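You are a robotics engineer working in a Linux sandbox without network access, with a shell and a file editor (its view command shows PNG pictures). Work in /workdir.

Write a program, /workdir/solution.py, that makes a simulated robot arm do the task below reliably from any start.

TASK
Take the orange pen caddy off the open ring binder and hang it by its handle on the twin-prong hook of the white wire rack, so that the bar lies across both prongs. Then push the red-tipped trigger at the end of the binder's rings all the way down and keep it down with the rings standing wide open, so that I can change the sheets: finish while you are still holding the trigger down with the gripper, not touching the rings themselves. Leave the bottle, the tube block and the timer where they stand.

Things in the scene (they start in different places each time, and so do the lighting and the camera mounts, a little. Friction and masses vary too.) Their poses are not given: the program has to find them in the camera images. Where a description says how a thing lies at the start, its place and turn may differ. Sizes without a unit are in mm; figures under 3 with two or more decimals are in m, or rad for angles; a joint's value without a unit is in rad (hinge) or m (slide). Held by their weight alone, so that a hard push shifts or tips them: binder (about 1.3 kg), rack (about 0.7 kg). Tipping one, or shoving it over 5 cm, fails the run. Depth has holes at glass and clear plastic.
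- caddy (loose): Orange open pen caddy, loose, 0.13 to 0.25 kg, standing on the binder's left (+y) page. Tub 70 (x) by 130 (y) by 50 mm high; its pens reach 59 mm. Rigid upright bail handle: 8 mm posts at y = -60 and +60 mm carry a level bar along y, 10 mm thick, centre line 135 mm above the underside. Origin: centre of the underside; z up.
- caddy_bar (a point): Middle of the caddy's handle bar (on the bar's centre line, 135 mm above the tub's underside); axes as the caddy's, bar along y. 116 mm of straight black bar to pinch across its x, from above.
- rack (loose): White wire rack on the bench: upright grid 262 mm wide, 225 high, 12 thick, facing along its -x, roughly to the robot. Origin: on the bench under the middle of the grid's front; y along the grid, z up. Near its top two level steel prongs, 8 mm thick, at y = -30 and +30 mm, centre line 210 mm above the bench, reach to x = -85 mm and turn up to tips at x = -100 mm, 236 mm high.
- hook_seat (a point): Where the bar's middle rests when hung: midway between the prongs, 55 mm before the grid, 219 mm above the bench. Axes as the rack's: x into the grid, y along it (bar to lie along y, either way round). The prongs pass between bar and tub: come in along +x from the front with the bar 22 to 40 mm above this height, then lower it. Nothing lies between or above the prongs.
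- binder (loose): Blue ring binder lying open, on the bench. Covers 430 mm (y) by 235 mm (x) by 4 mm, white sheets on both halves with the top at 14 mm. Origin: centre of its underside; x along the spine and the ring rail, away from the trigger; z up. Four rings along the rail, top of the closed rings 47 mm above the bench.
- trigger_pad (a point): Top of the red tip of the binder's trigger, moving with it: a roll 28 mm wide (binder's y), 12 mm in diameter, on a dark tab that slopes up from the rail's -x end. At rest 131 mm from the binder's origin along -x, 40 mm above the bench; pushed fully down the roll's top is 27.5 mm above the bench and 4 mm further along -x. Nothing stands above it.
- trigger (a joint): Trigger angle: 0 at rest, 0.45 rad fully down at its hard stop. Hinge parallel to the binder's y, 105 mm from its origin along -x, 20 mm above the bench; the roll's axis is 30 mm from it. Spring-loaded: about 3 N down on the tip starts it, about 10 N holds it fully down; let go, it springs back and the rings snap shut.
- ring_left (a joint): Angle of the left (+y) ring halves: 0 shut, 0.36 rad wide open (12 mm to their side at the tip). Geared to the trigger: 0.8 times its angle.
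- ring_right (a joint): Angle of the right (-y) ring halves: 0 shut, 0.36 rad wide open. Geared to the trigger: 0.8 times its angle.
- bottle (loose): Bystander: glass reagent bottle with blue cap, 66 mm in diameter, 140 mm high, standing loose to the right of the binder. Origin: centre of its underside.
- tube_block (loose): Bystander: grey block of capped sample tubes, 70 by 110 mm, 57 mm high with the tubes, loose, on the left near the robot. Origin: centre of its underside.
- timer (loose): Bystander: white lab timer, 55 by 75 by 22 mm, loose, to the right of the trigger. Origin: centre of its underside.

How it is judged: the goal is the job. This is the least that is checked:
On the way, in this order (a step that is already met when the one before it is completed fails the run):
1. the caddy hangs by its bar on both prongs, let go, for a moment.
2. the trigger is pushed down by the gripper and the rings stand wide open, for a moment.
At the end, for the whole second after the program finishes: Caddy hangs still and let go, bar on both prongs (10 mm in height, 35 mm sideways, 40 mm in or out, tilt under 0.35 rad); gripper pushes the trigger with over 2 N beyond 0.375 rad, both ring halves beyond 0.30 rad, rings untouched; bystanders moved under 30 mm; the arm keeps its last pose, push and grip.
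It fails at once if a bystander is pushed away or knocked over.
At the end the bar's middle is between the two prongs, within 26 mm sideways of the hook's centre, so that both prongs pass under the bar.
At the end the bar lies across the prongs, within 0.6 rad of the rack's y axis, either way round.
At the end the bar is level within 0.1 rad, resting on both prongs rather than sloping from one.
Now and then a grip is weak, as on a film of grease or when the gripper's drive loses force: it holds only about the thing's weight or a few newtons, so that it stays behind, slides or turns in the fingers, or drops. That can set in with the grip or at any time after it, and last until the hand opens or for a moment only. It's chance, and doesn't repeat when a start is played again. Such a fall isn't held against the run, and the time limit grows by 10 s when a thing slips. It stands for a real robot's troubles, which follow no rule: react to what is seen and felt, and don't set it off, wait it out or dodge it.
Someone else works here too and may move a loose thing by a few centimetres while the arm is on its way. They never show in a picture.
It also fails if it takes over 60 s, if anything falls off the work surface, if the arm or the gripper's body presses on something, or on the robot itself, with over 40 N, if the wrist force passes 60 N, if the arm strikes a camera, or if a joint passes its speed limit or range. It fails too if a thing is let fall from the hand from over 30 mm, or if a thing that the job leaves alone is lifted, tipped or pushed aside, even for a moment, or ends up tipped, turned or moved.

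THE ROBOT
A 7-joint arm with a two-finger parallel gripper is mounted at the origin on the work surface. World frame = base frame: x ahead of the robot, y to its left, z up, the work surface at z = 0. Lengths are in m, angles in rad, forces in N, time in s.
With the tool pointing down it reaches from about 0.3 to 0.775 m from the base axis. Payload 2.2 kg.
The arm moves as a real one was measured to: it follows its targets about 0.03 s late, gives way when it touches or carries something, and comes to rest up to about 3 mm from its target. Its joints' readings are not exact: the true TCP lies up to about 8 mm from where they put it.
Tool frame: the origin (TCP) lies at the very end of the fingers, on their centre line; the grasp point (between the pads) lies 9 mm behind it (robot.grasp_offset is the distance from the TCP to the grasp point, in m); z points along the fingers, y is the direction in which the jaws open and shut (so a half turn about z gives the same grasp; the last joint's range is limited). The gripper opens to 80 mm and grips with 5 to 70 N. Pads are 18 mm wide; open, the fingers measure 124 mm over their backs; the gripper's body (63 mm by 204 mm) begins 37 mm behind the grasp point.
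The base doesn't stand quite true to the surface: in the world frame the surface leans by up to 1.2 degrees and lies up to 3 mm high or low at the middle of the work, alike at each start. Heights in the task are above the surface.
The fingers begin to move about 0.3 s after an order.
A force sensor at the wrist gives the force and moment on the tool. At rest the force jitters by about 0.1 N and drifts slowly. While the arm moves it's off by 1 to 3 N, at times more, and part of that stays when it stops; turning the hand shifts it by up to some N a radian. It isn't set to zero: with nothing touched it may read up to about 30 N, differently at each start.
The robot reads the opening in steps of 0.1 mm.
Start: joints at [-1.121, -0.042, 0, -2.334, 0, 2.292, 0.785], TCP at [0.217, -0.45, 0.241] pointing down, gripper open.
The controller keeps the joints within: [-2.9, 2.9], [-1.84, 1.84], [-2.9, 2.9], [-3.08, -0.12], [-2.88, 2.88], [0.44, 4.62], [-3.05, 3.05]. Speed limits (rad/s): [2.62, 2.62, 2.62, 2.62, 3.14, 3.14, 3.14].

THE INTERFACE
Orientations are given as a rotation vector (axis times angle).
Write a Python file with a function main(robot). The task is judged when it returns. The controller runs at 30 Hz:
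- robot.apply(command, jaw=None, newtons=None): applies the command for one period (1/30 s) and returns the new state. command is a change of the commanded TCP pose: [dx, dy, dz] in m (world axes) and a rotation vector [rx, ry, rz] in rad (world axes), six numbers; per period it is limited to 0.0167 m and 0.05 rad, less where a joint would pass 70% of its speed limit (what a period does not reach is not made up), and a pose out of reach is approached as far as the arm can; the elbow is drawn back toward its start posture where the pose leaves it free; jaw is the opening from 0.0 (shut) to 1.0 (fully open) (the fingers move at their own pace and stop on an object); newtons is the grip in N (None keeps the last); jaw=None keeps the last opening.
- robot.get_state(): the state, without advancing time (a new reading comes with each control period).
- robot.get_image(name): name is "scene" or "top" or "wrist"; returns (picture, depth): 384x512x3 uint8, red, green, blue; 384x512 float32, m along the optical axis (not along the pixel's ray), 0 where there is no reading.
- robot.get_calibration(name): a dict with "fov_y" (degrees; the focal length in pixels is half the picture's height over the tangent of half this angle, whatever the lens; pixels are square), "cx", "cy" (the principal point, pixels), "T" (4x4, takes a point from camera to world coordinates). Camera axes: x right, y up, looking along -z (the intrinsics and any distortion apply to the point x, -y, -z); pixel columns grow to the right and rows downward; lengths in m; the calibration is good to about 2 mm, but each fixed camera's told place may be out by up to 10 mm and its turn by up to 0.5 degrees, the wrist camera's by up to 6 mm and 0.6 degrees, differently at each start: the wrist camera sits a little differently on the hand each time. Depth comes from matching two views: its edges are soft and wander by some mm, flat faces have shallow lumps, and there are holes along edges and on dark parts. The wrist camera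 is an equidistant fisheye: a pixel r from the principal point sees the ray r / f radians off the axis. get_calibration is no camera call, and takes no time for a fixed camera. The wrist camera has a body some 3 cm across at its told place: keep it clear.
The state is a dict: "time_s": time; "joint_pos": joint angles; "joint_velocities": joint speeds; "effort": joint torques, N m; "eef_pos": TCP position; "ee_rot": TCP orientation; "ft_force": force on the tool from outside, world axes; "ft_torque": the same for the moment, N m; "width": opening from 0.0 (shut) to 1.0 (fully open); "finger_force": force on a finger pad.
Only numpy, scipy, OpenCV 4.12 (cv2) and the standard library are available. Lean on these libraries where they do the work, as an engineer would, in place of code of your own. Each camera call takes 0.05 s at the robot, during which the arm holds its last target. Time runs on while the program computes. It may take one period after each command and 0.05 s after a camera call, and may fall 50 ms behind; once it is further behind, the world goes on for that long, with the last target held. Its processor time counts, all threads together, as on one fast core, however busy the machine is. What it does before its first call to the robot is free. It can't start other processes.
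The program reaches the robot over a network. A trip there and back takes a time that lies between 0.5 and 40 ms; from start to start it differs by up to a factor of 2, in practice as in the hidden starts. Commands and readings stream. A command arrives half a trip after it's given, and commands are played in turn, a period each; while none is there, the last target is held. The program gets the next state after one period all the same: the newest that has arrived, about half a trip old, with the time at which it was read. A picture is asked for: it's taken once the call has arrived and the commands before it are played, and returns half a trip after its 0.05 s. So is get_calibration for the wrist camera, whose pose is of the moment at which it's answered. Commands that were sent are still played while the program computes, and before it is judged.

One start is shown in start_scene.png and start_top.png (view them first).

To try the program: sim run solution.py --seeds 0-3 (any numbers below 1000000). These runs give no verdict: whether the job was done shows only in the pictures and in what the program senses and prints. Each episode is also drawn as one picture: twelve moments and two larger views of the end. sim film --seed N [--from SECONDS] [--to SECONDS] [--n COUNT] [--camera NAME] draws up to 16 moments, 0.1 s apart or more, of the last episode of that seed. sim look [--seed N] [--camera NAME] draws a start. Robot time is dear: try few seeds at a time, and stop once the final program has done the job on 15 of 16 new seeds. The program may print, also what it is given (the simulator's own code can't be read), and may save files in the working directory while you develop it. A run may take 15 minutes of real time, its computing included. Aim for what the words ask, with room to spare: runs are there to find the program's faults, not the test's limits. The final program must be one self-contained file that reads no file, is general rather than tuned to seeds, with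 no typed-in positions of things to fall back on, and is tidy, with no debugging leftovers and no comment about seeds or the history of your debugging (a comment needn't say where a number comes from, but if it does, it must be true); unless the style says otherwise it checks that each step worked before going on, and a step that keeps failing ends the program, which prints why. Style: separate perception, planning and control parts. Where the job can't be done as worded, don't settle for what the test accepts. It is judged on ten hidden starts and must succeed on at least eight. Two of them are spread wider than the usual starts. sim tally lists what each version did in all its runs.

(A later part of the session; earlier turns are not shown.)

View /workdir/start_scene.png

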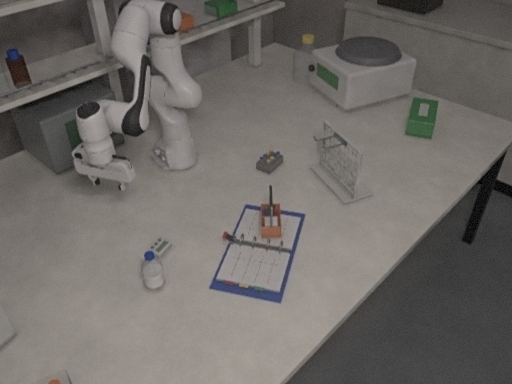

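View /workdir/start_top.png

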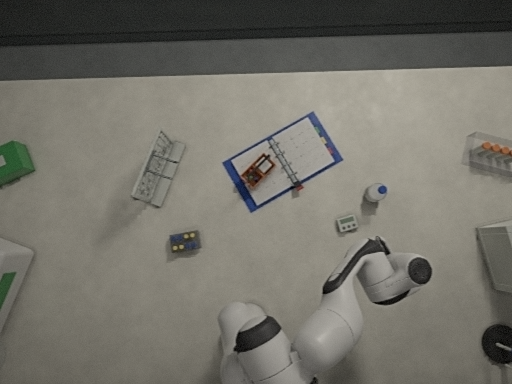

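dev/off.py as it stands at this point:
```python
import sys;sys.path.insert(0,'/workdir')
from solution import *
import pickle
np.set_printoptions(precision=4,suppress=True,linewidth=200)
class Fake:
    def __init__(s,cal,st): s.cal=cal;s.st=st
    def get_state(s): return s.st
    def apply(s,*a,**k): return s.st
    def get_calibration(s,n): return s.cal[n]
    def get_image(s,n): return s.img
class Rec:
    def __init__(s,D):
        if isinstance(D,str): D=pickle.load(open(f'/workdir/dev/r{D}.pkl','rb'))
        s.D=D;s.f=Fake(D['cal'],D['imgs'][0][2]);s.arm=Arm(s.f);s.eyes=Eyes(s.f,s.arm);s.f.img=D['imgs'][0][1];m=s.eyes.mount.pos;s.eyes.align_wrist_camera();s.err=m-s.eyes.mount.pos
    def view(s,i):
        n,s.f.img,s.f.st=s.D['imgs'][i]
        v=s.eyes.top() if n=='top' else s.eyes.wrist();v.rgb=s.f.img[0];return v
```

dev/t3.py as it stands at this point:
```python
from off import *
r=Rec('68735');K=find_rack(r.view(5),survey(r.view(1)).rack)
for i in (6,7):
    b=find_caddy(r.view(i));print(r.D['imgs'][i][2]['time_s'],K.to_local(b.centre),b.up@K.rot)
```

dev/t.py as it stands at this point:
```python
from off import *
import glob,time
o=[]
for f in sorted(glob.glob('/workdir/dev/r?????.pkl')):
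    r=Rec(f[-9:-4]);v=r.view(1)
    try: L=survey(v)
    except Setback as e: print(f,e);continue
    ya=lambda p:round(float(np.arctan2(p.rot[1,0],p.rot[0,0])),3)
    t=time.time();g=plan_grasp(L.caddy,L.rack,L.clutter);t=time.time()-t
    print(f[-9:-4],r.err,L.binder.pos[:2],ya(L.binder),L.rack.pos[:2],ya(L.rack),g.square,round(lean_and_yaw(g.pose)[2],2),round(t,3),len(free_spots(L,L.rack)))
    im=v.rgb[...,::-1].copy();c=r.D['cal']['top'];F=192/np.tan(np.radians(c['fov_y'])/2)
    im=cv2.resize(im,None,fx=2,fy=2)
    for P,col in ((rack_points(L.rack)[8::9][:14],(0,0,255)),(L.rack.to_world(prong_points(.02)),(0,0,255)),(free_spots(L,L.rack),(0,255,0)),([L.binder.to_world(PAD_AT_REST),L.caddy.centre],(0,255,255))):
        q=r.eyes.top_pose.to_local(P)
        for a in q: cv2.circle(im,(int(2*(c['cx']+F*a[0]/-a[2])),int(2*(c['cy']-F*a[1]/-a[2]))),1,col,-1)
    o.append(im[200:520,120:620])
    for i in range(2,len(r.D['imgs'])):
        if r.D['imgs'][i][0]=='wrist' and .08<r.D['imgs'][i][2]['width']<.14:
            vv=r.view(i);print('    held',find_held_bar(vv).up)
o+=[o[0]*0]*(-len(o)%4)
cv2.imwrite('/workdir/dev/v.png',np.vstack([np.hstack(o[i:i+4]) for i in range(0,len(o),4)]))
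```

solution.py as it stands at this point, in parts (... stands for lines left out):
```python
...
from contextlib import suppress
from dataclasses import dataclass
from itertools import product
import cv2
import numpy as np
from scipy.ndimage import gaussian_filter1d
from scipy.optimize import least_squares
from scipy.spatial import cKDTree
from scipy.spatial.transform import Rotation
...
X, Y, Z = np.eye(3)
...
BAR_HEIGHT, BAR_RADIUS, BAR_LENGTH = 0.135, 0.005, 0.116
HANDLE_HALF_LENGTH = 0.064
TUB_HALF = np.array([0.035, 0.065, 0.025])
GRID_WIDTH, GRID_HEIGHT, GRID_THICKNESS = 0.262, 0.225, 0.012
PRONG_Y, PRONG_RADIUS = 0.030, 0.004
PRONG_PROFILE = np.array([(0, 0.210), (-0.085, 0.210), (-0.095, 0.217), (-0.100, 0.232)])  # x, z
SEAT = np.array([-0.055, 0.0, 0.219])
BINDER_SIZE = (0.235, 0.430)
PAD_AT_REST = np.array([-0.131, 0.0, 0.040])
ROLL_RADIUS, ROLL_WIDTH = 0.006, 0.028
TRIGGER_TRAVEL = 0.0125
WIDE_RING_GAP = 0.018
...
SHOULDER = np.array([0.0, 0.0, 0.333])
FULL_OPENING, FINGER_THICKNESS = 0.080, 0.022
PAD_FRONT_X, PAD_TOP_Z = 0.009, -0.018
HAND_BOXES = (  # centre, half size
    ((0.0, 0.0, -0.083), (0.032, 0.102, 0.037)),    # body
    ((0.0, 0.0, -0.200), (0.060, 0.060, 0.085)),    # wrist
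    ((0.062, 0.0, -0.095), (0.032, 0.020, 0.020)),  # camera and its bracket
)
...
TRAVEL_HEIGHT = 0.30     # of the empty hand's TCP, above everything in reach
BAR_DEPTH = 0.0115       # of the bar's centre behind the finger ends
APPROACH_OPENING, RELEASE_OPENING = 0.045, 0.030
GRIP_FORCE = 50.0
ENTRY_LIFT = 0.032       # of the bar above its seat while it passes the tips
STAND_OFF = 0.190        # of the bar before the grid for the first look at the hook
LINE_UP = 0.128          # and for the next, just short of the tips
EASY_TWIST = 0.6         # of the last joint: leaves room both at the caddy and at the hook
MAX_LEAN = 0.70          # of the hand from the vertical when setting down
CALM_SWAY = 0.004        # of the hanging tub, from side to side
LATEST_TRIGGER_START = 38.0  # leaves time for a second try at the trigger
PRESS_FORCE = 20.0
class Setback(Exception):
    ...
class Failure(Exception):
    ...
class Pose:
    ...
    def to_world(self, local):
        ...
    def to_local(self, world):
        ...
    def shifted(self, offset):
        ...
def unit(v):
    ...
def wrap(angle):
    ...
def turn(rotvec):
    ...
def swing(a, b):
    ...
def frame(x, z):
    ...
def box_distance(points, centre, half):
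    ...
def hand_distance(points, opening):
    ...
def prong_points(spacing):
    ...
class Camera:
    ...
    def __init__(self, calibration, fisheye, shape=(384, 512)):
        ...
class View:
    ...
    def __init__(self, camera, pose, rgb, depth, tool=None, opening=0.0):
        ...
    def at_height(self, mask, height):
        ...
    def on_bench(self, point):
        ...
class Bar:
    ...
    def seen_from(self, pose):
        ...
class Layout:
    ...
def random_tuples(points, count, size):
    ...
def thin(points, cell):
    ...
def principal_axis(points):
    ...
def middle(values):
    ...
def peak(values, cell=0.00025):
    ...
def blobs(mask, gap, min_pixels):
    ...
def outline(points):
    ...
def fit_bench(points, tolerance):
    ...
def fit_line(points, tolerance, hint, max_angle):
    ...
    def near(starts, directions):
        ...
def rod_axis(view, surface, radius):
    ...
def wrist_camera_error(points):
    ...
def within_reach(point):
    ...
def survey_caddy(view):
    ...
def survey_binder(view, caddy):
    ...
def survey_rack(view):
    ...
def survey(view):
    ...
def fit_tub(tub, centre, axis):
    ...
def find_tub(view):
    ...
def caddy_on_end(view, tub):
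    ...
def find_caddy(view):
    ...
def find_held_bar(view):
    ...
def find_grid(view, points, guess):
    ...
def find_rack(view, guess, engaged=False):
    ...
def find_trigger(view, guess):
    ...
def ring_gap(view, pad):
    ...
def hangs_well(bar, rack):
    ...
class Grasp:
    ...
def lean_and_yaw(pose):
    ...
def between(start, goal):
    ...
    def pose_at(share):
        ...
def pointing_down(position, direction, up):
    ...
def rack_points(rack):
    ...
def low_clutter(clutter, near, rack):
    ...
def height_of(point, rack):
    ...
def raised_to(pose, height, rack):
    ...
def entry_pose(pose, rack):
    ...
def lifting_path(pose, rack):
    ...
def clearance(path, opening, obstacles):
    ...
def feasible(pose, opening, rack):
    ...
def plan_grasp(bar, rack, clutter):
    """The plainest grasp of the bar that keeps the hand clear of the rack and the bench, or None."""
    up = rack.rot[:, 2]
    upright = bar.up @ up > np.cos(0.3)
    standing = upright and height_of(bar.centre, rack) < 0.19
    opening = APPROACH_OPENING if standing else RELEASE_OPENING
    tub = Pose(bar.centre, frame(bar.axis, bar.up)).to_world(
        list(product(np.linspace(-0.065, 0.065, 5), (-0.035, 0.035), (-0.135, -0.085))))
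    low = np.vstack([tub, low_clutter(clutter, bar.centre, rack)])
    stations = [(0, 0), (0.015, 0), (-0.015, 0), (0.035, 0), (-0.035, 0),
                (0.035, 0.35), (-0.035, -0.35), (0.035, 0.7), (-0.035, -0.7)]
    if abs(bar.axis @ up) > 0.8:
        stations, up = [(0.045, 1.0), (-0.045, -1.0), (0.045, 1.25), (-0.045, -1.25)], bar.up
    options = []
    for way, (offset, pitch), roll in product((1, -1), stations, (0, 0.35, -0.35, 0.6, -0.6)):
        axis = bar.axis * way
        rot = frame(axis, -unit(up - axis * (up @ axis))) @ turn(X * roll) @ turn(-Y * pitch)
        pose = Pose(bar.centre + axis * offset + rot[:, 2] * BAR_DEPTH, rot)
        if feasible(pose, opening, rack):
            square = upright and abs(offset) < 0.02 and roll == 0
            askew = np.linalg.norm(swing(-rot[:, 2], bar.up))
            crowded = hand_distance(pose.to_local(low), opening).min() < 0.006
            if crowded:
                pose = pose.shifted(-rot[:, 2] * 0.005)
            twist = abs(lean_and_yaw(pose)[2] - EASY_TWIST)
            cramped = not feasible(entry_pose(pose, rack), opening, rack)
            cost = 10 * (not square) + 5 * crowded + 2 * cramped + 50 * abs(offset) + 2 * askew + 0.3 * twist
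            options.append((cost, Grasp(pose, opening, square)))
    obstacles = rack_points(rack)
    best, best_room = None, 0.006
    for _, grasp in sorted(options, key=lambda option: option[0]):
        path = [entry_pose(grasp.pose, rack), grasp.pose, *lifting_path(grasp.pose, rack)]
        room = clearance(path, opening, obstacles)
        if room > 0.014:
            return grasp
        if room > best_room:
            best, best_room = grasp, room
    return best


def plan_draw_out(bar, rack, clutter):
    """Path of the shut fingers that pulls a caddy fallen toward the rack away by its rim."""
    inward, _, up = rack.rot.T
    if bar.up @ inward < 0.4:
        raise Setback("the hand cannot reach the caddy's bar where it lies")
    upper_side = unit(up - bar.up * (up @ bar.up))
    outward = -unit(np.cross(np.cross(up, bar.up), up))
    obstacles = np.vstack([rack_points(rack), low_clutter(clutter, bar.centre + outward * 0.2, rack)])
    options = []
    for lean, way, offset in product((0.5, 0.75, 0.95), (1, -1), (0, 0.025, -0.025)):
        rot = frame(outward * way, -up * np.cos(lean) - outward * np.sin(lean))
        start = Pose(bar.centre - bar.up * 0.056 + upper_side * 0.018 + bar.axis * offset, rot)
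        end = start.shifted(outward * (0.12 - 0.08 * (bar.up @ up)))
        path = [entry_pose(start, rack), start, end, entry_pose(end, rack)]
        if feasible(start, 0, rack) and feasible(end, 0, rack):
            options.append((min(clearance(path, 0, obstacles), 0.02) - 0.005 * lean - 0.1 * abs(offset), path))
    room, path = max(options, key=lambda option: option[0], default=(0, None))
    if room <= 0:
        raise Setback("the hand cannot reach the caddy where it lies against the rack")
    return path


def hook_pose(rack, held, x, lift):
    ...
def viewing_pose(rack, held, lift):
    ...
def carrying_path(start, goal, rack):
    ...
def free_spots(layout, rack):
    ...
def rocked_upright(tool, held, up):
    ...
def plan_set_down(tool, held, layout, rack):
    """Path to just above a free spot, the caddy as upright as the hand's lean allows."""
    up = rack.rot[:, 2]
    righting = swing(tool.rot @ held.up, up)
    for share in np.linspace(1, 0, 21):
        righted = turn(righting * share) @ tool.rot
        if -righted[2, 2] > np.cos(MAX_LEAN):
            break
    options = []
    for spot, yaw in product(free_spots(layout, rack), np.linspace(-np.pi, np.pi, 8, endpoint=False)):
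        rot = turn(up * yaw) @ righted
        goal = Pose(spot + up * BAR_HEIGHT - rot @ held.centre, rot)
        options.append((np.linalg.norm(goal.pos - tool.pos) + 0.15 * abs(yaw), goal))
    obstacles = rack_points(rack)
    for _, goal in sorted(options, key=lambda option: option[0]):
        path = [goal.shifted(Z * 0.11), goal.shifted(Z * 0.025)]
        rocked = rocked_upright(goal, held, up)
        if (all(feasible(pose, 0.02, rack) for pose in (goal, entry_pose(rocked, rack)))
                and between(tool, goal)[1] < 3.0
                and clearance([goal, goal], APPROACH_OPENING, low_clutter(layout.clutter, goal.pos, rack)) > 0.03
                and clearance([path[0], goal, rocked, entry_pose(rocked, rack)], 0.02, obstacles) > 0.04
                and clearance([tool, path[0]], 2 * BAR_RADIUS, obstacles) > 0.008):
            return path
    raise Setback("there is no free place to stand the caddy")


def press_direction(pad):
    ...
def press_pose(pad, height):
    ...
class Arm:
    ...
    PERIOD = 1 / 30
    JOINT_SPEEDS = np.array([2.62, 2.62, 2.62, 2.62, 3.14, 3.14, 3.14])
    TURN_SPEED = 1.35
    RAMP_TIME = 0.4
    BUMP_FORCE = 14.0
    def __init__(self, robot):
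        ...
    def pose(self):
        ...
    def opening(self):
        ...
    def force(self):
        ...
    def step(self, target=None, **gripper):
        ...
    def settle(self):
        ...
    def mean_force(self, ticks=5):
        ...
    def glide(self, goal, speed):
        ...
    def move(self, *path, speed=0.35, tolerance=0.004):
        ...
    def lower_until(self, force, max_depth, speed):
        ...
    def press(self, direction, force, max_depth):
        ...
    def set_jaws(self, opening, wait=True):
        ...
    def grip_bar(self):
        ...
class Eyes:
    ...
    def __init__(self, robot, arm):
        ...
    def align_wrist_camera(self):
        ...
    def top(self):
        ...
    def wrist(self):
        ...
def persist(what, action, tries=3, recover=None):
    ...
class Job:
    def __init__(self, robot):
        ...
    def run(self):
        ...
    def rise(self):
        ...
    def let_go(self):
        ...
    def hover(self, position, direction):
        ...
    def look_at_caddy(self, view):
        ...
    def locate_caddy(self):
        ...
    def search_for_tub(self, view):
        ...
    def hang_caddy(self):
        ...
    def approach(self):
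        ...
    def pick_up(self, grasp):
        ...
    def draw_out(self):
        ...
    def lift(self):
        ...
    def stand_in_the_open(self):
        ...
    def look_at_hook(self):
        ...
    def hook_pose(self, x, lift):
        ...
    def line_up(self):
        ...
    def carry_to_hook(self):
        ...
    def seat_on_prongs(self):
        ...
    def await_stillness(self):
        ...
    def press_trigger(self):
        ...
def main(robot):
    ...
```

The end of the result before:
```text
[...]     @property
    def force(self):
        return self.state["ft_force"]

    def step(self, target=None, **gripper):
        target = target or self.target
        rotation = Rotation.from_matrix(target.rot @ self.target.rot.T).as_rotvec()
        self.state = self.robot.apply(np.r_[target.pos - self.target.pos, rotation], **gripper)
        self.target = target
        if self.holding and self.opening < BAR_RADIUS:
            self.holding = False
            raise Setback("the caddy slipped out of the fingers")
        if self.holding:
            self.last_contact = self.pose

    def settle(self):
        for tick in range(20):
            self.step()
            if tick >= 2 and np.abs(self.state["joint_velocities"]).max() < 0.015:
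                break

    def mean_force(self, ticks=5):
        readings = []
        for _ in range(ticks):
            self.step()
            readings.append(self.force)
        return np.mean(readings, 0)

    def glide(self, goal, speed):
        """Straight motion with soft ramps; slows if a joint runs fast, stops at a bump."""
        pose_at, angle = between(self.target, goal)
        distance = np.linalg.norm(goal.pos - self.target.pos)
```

```bash
cd /workdir; python3 - <<'E'
exec(open('dev/ed.py').read())
rep("""            options.append((min(clearance(path, 0, obstacles), 0.02) - 0.005 * lean - 0.1 * abs(offset), path))
    room, path = max(options, key=lambda option: option[0], default=(0, None))
    if room <= 0:""","""            room = min(clearance(path, 0, obstacles), 0.02)
            options.append((room - 0.005 * lean - 0.1 * abs(offset), path))
    merit, path = max(options, key=lambda option: option[0], default=(0, None))
    if merit <= 0:""")
rep("""        rocked = rocked_upright(goal, held, up)
""","""        rocked = rocked_upright(goal, held, up)
        low = low_clutter(layout.clutter, goal.pos, rack)
""")
rep("APPROACH_OPENING, low_clutter(layout.clutter, goal.pos, rack)) > 0.03","APPROACH_OPENING, low) > 0.03")
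rep("""    stations = [(0, 0), (0.015""","""    # Where to take the bar: offset from its middle, and the hand's pitch toward that end.
    stations = [(0, 0), (0.015""")
rep("    if abs(bar.axis @ up) > 0.8:\n","    if abs(bar.axis @ up) > 0.8:  # standing on end\n")
rep("            if crowded:\n","            if crowded:  # grip nearer the finger ends\n")
save()
E
cat > dev/t3.py <<'E'
from off import *
import glob
for f in sorted(glob.glob('/workdir/dev/r?????.pkl')):
    r=Rec(f[-9:-4])
    if len(r.D['imgs'])<4 or r.D['imgs'][2][0]!='wrist': continue
    L=survey(r.view(1));v=r.view(2);b=find_caddy(v)
    try: K=find_rack(v,L.rack)
    except Setback: K=L.rack
    g=plan_grasp(b,K,L.clutter);print(f[-9:-4],g.pose.to_local(b.centre),g.square)
E
python3 dev/t3.py
```

```text
00382 [ 0.     -0.     -0.0115] True
02776 [-0.      0.     -0.0115] True
04893 [ 0.     -0.     -0.0115] True
10248 [ 0.      0.     -0.0115] True
20358 [ 0.      0.     -0.0115] True
20517 [-0.      0.     -0.0115] True
33365 [ 0.      0.     -0.0115] True
52870 [-0.     -0.     -0.0115] True
56038 [ 0.      0.     -0.0115] True
68735 [ 0.      0.     -0.0115] True
70773 [-0.     -0.     -0.0115] True
73128 [-0.     -0.     -0.0115] True
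74980 [-0.      0.     -0.0115] True
86839 [ 0.      0.     -0.0115] True
94674 [-0.     -0.     -0.0115] True
96593 [ 0.      0.     -0.0115] True
96605 [ 0.      0.     -0.0115] True
```

```bash
cd /workdir; sim run solution.py --seeds 100-107
```

```text
seed 100: ran (29.01 s, 0.28 s of it while the program computed)
  peaks (forces smoothed over 0.04 s; joint_speed as a share of its limit): {'wrist_N': 20.75, 'joint_speed': 0.47}
  printed:
    The caddy hangs on both prongs.
    Holding the trigger down with the rings wide open.
seed 101: ran (28.49 s, 0.32 s of it while the program computed)
  peaks (forces smoothed over 0.04 s; joint_speed as a share of its limit): {'wrist_N': 20.89, 'joint_speed': 0.32}
  printed:
    The caddy hangs on both prongs.
    Holding the trigger down with the rings wide open.
seed 102: ran (28.97 s, 0.34 s of it while the program computed)
  peaks (forces smoothed over 0.04 s; joint_speed as a share of its limit): {'wrist_N': 20.19, 'joint_speed': 0.37}; upsets: ['rack was moved 26 mm at 12.6 s']
  printed:
    The caddy hangs on both prongs.
    Holding the trigger down with the rings wide open.
seed 103: ran (28.61 s, 0.25 s of it while the program computed)
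  peaks (forces smoothed over 0.04 s; joint_speed as a share of its limit): {'wrist_N': 20.79, 'joint_speed': 0.37}; upsets: ['rack was moved 18 mm at 12.3 s']
  printed:
    The caddy hangs on both prongs.
    Holding the trigger down with the rings wide open.
seed 104: ran (28.57 s, 0.42 s of it while the program computed)
  peaks (forces smoothed over 0.04 s; joint_speed as a share of its limit): {'wrist_N': 20.67, 'joint_speed': 0.43}
  printed:
    The caddy hangs on both prongs.
    Holding the trigger down with the rings wide open.
seed 105: ran (28.95 s, 0.52 s of it while the program computed)
  peaks (forces smoothed over 0.04 s; joint_speed as a share of its limit): {'wrist_N': 20.37, 'joint_speed': 0.39}
  printed:
    The caddy hangs on both prongs.
    Holding the trigger down with the rings wide open.
seed 106: ran (28.49 s, 0.41 s of it while the program computed)
  peaks (forces smoothed over 0.04 s; joint_speed as a share of its limit): {'wrist_N': 19.98, 'joint_speed': 0.34}
  printed:
    The caddy hangs on both prongs.
    Holding the trigger down with the rings wide open.
seed 107: ran (28.79 s, 0.42 s of it while the program computed)
  peaks (forces smoothed over 0.04 s; joint_speed as a share of its limit): {'wrist_N': 20.59, 'joint_speed': 0.43}
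  printed:
    The caddy hangs on both prongs.
    Holding the trigger down with the rings wide open.
seed 100 drawn, picture: /workdir/pics/film_64_100.png
seed 101 drawn, picture: /workdir/pics/film_64_101.png
seed 102 drawn, picture: /workdir/pics/film_64_102.png
seed 103 drawn, picture: /workdir/pics/film_64_103.png
seed 104 drawn, picture: /workdir/pics/film_64_104.png
seed 105 drawn, picture: /workdir/pics/film_64_105.png
seed 106 drawn, picture: /workdir/pics/film_64_106.png
seed 107 drawn, picture: /workdir/pics/film_64_107.png
8 run
```

```bash
cd /workdir; sim film --seed 102 --from 11.8 --to 16.3 --n 12 --camera wrist; cp pics/$(ls -t pics|head -1) dev/f1.png; sim run solution.py --seeds 108-115; sim tally | tail -3; python3 -c "
import cv2,glob,numpy as np
fs=[sorted(glob.glob(f'pics/film_*_{s}.png'))[-1] for s in range(100,116)]
o=[cv2.imread(f)[675:] for f in fs]
o=[np.hstack([a[0:330,170:430],cv2.resize(a[50:270,680:1020],(510,330))]) for a in o]
cv2.imwrite('dev/v.png',cv2.resize(np.vstack([np.hstack(o[i:i+3]+[o[0]*0]*(3-len(o[i:i+3]))) for i in range(0,16,3)]),None,fx=.85,fy=.85))"
```

View /workdir/dev/f1.png

View /workdir/dev/v.png

```text
picture: /workdir/pics/part_9_102.png
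seed 108: ran (29.86 s, 0.32 s of it while the program computed)
  peaks (forces smoothed over 0.04 s; joint_speed as a share of its limit): {'wrist_N': 21.37, 'joint_speed': 0.32}; upsets: ['rack was moved 27 mm at 12.8 s']
  printed:
    The caddy hangs on both prongs.
    Holding the trigger down with the rings wide open.
seed 109: ran (28.36 s, 0.39 s of it while the program computed)
  peaks (forces smoothed over 0.04 s; joint_speed as a share of its limit): {'wrist_N': 19.8, 'joint_speed': 0.44}
  printed:
    The caddy hangs on both prongs.
    Holding the trigger down with the rings wide open.
seed 110: ran (28.11 s, 0.48 s of it while the program computed)
  peaks (forces smoothed over 0.04 s; joint_speed as a share of its limit): {'wrist_N': 22.86, 'joint_speed': 0.35}
  printed:
    The caddy hangs on both prongs.
    Holding the trigger down with the rings wide open.
seed 111: ran (28.92 s, 0.29 s of it while the program computed)
  peaks (forces smoothed over 0.04 s; joint_speed as a share of its limit): {'wrist_N': 20.7, 'joint_speed': 0.36}
  printed:
    The caddy hangs on both prongs.
    Holding the trigger down with the rings wide open.
seed 112: ran (28.24 s, 0.25 s of it while the program computed)
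  peaks (forces smoothed over 0.04 s; joint_speed as a share of its limit): {'wrist_N': 19.81, 'joint_speed': 0.35}
  printed:
    The caddy hangs on both prongs.
    Holding the trigger down with the rings wide open.
seed 113: ran (28.83 s, 0.19 s of it while the program computed)
  peaks (forces smoothed over 0.04 s; joint_speed as a share of its limit): {'wrist_N': 19.8, 'joint_speed': 0.53}
  printed:
    The caddy hangs on both prongs.
    Holding the trigger down with the rings wide open.
seed 114: ran (28.39 s, 0.3 s of it while the program computed)
  peaks (forces smoothed over 0.04 s; joint_speed as a share of its limit): {'wrist_N': 20.09, 'joint_speed': 0.39}
  printed:
    The caddy hangs on both prongs.
    Holding the trigger down with the rings wide open.
seed 115: ran (29.63 s, 0.46 s of it while the program computed)
  peaks (forces smoothed over 0.04 s; joint_speed as a share of its limit): {'wrist_N': 19.74, 'joint_speed': 0.38}
  printed:
    The caddy hangs on both prongs.
    Holding the trigger down with the rings wide open.
seed 108 drawn, picture: /workdir/pics/film_72_108.png
seed 109 drawn, picture: /workdir/pics/film_72_109.png
seed 110 drawn, picture: /workdir/pics/film_72_110.png
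seed 111 drawn, picture: /workdir/pics/film_72_111.png
seed 112 drawn, picture: /workdir/pics/film_72_112.png
seed 113 drawn, picture: /workdir/pics/film_72_113.png
seed 114 drawn, picture: /workdir/pics/film_72_114.png
seed 115 drawn, picture: /workdir/pics/film_72_115.png
8 run
version 19, dev/run.py: 6 runs, on seeds 1-6; peak wrist force 5 N, highest fall 80 mm, largest shift of a thing to be left alone 2 mm
version 20, dev/run.py: 1 runs, on seeds 0; peak wrist force 8 N, highest fall 0 mm, largest shift of a thing to be left alone 0 mm
version 21, solution.py as it stands: 16 runs, on seeds 100-115; peak wrist force 23 N, highest fall 0 mm, largest shift of a thing to be left alone 0 mm
```

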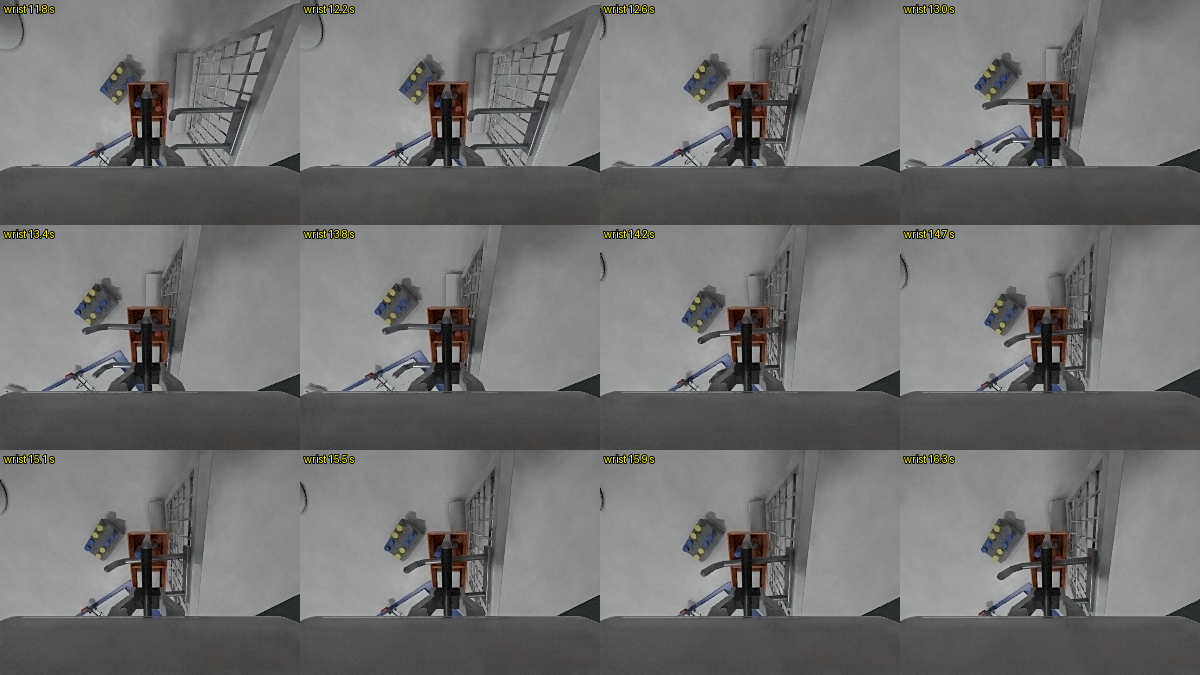

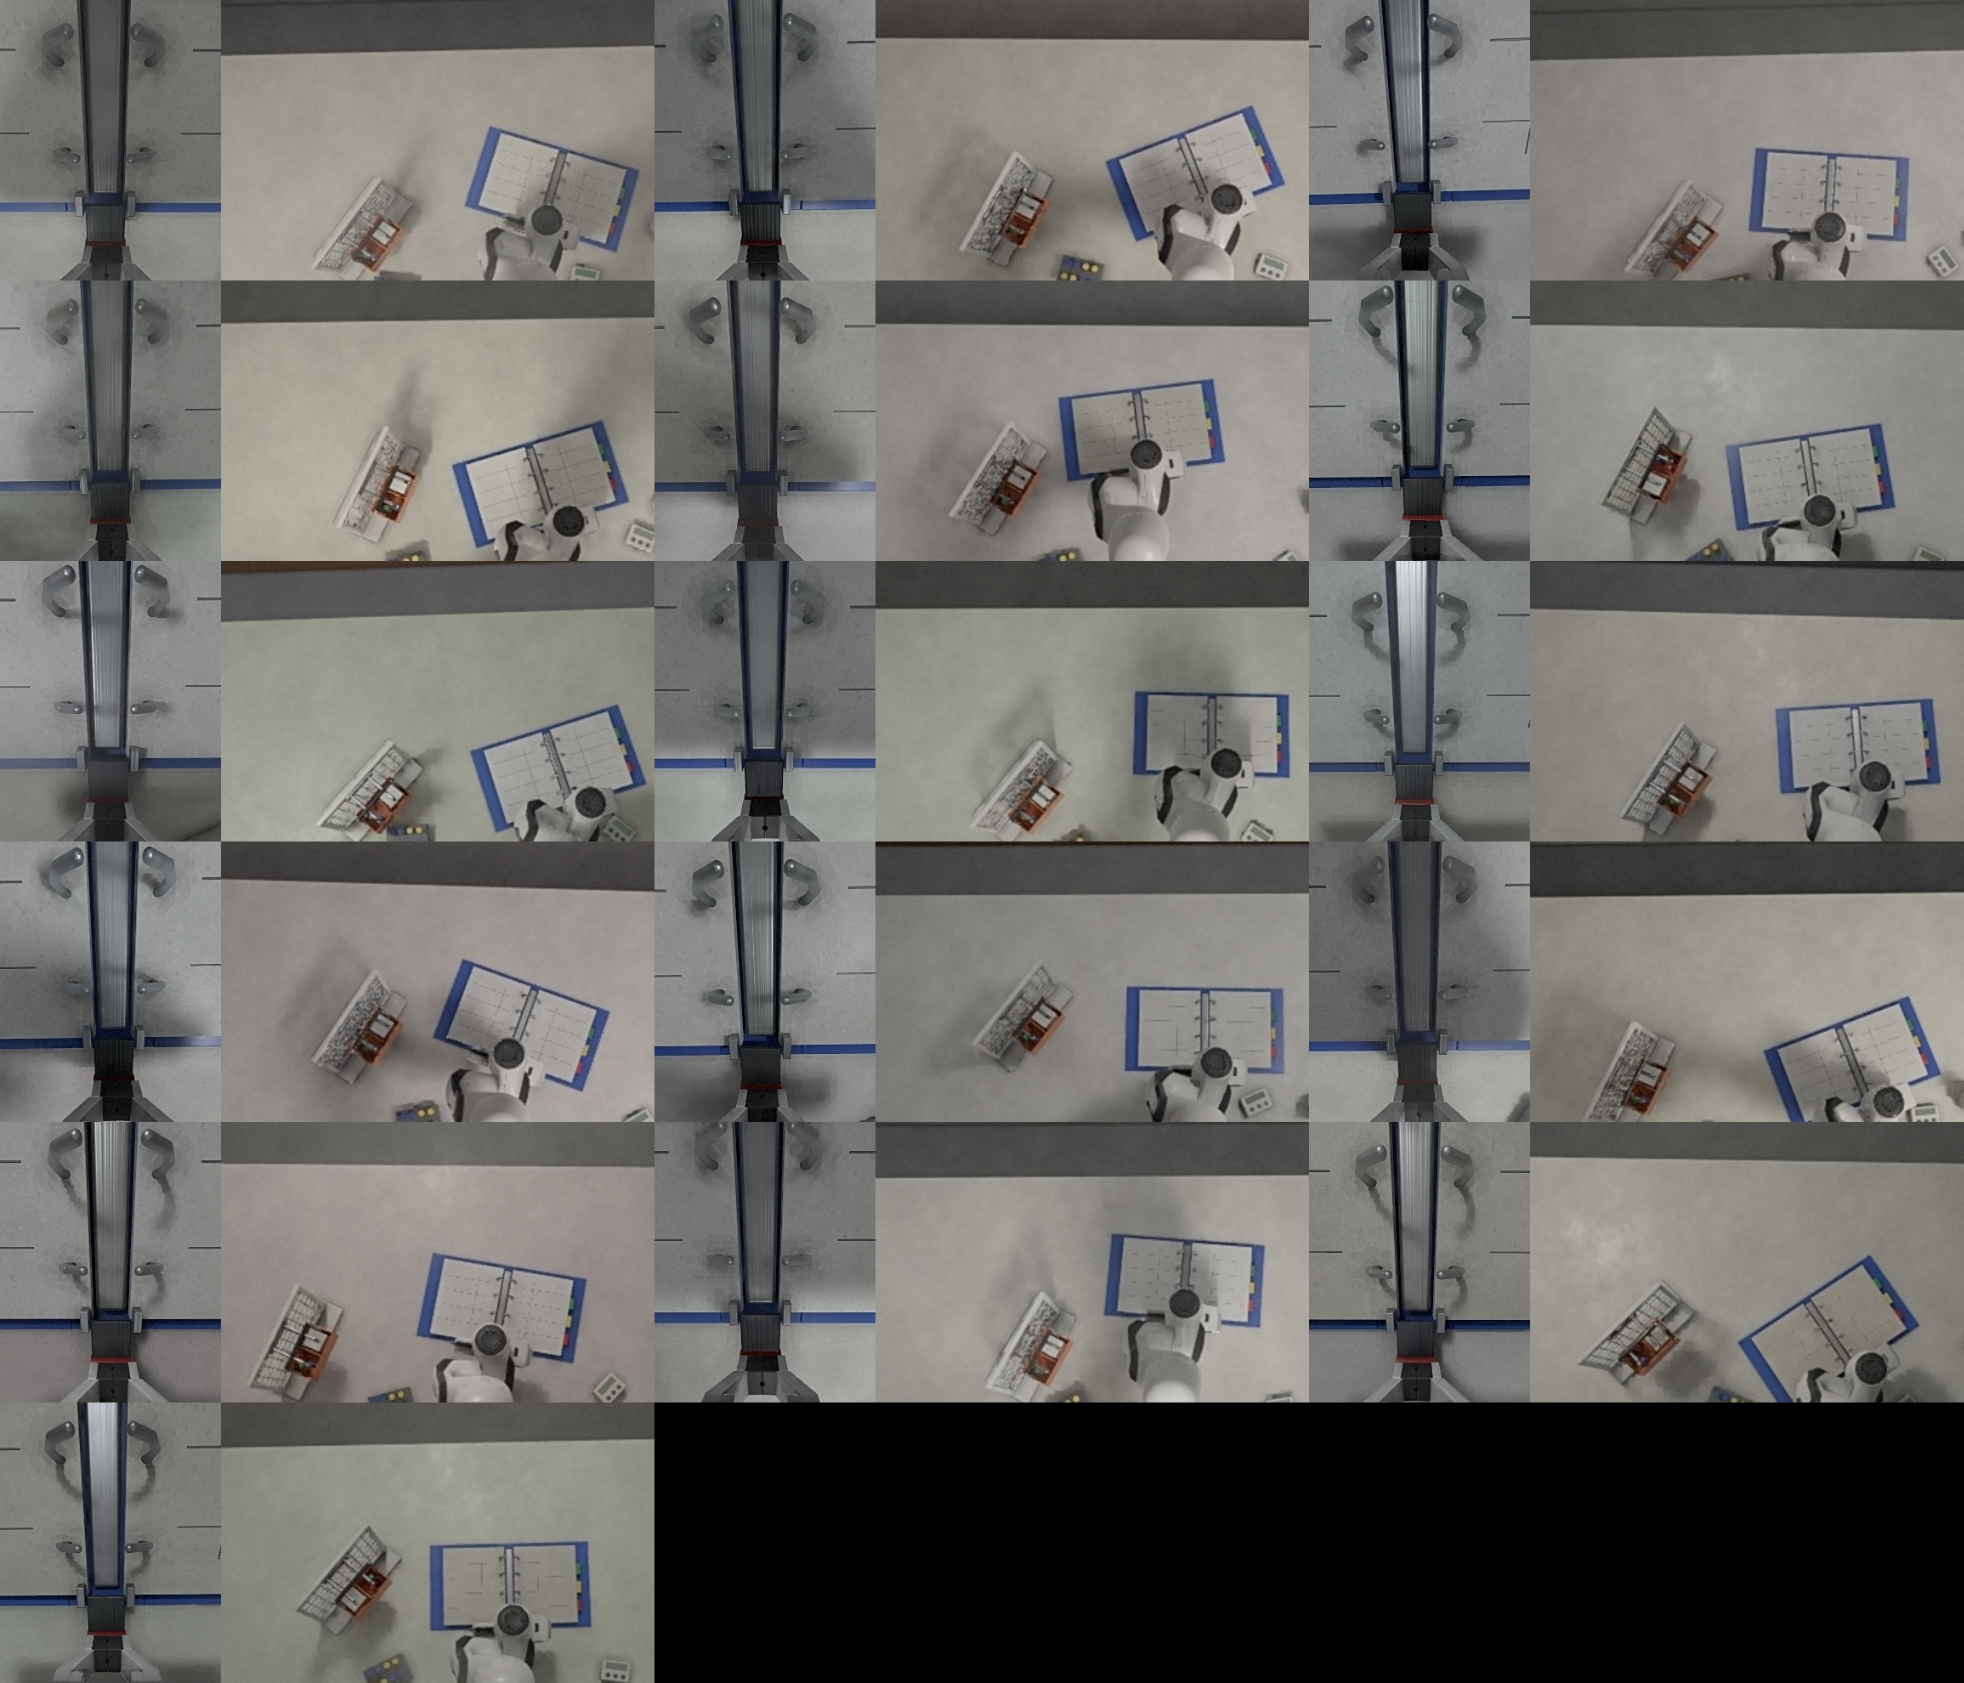

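```bash
cd /workdir; sim tally; grep -n -i -E "seed|debug|open\(|pickle" solution.py; wc -l solution.py; rm -f dev/*.pkl
```

```text
versions 1-9: 31 runs
version 10, dev/run.py: 2 runs, on seeds 2-3; peak wrist force 21 N, highest fall 80 mm, largest shift of a thing to be left alone 15 mm
version 11, dev/run.py: 2 runs, on seeds 0,4; peak wrist force 11 N, highest fall 123 mm, largest shift of a thing to be left alone 12 mm
version 12, dev/run.py: 1 runs, on seeds 5; peak wrist force 4 N, highest fall 69 mm, largest shift of a thing to be left alone 3 mm
version 13, dev/run.py: 1 runs, on seeds 3; peak wrist force 20 N, highest fall 113 mm, largest shift of a thing to be left alone 0 mm
version 14, dev/run.py: 1 runs, on seeds 5; peak wrist force 21 N, highest fall 69 mm, largest shift of a thing to be left alone 3 mm
version 15, dev/run.py: 8 runs, on seeds 7-14; peak wrist force 21 N, highest fall 0 mm, largest shift of a thing to be left alone 0 mm
version 16, dev/run.py: 1 runs, on seeds 8; peak wrist force 4 N, highest fall 0 mm, largest shift of a thing to be left alone 0 mm
version 17, dev/run.py: 1 runs, on seeds 0; peak wrist force 7 N, highest fall 1 mm, largest shift of a thing to be left alone 0 mm
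version 18, dev/run.py: 1 runs, on seeds 11; peak wrist force 20 N, highest fall 14 mm, largest shift of a thing to be left alone 0 mm
version 19, dev/run.py: 6 runs, on seeds 1-6; peak wrist force 5 N, highest fall 80 mm, largest shift of a thing to be left alone 2 mm
version 20, dev/run.py: 1 runs, on seeds 0; peak wrist force 8 N, highest fall 0 mm, largest shift of a thing to be left alone 0 mm
version 21, solution.py as it stands: 16 runs, on seeds 100-115; peak wrist force 23 N, highest fall 0 mm, largest shift of a thing to be left alone 0 mm
982:            self.stand_in_the_open()
1037:                self.stand_in_the_open()
1080:    def stand_in_the_open(self):
1175 solution.py
```

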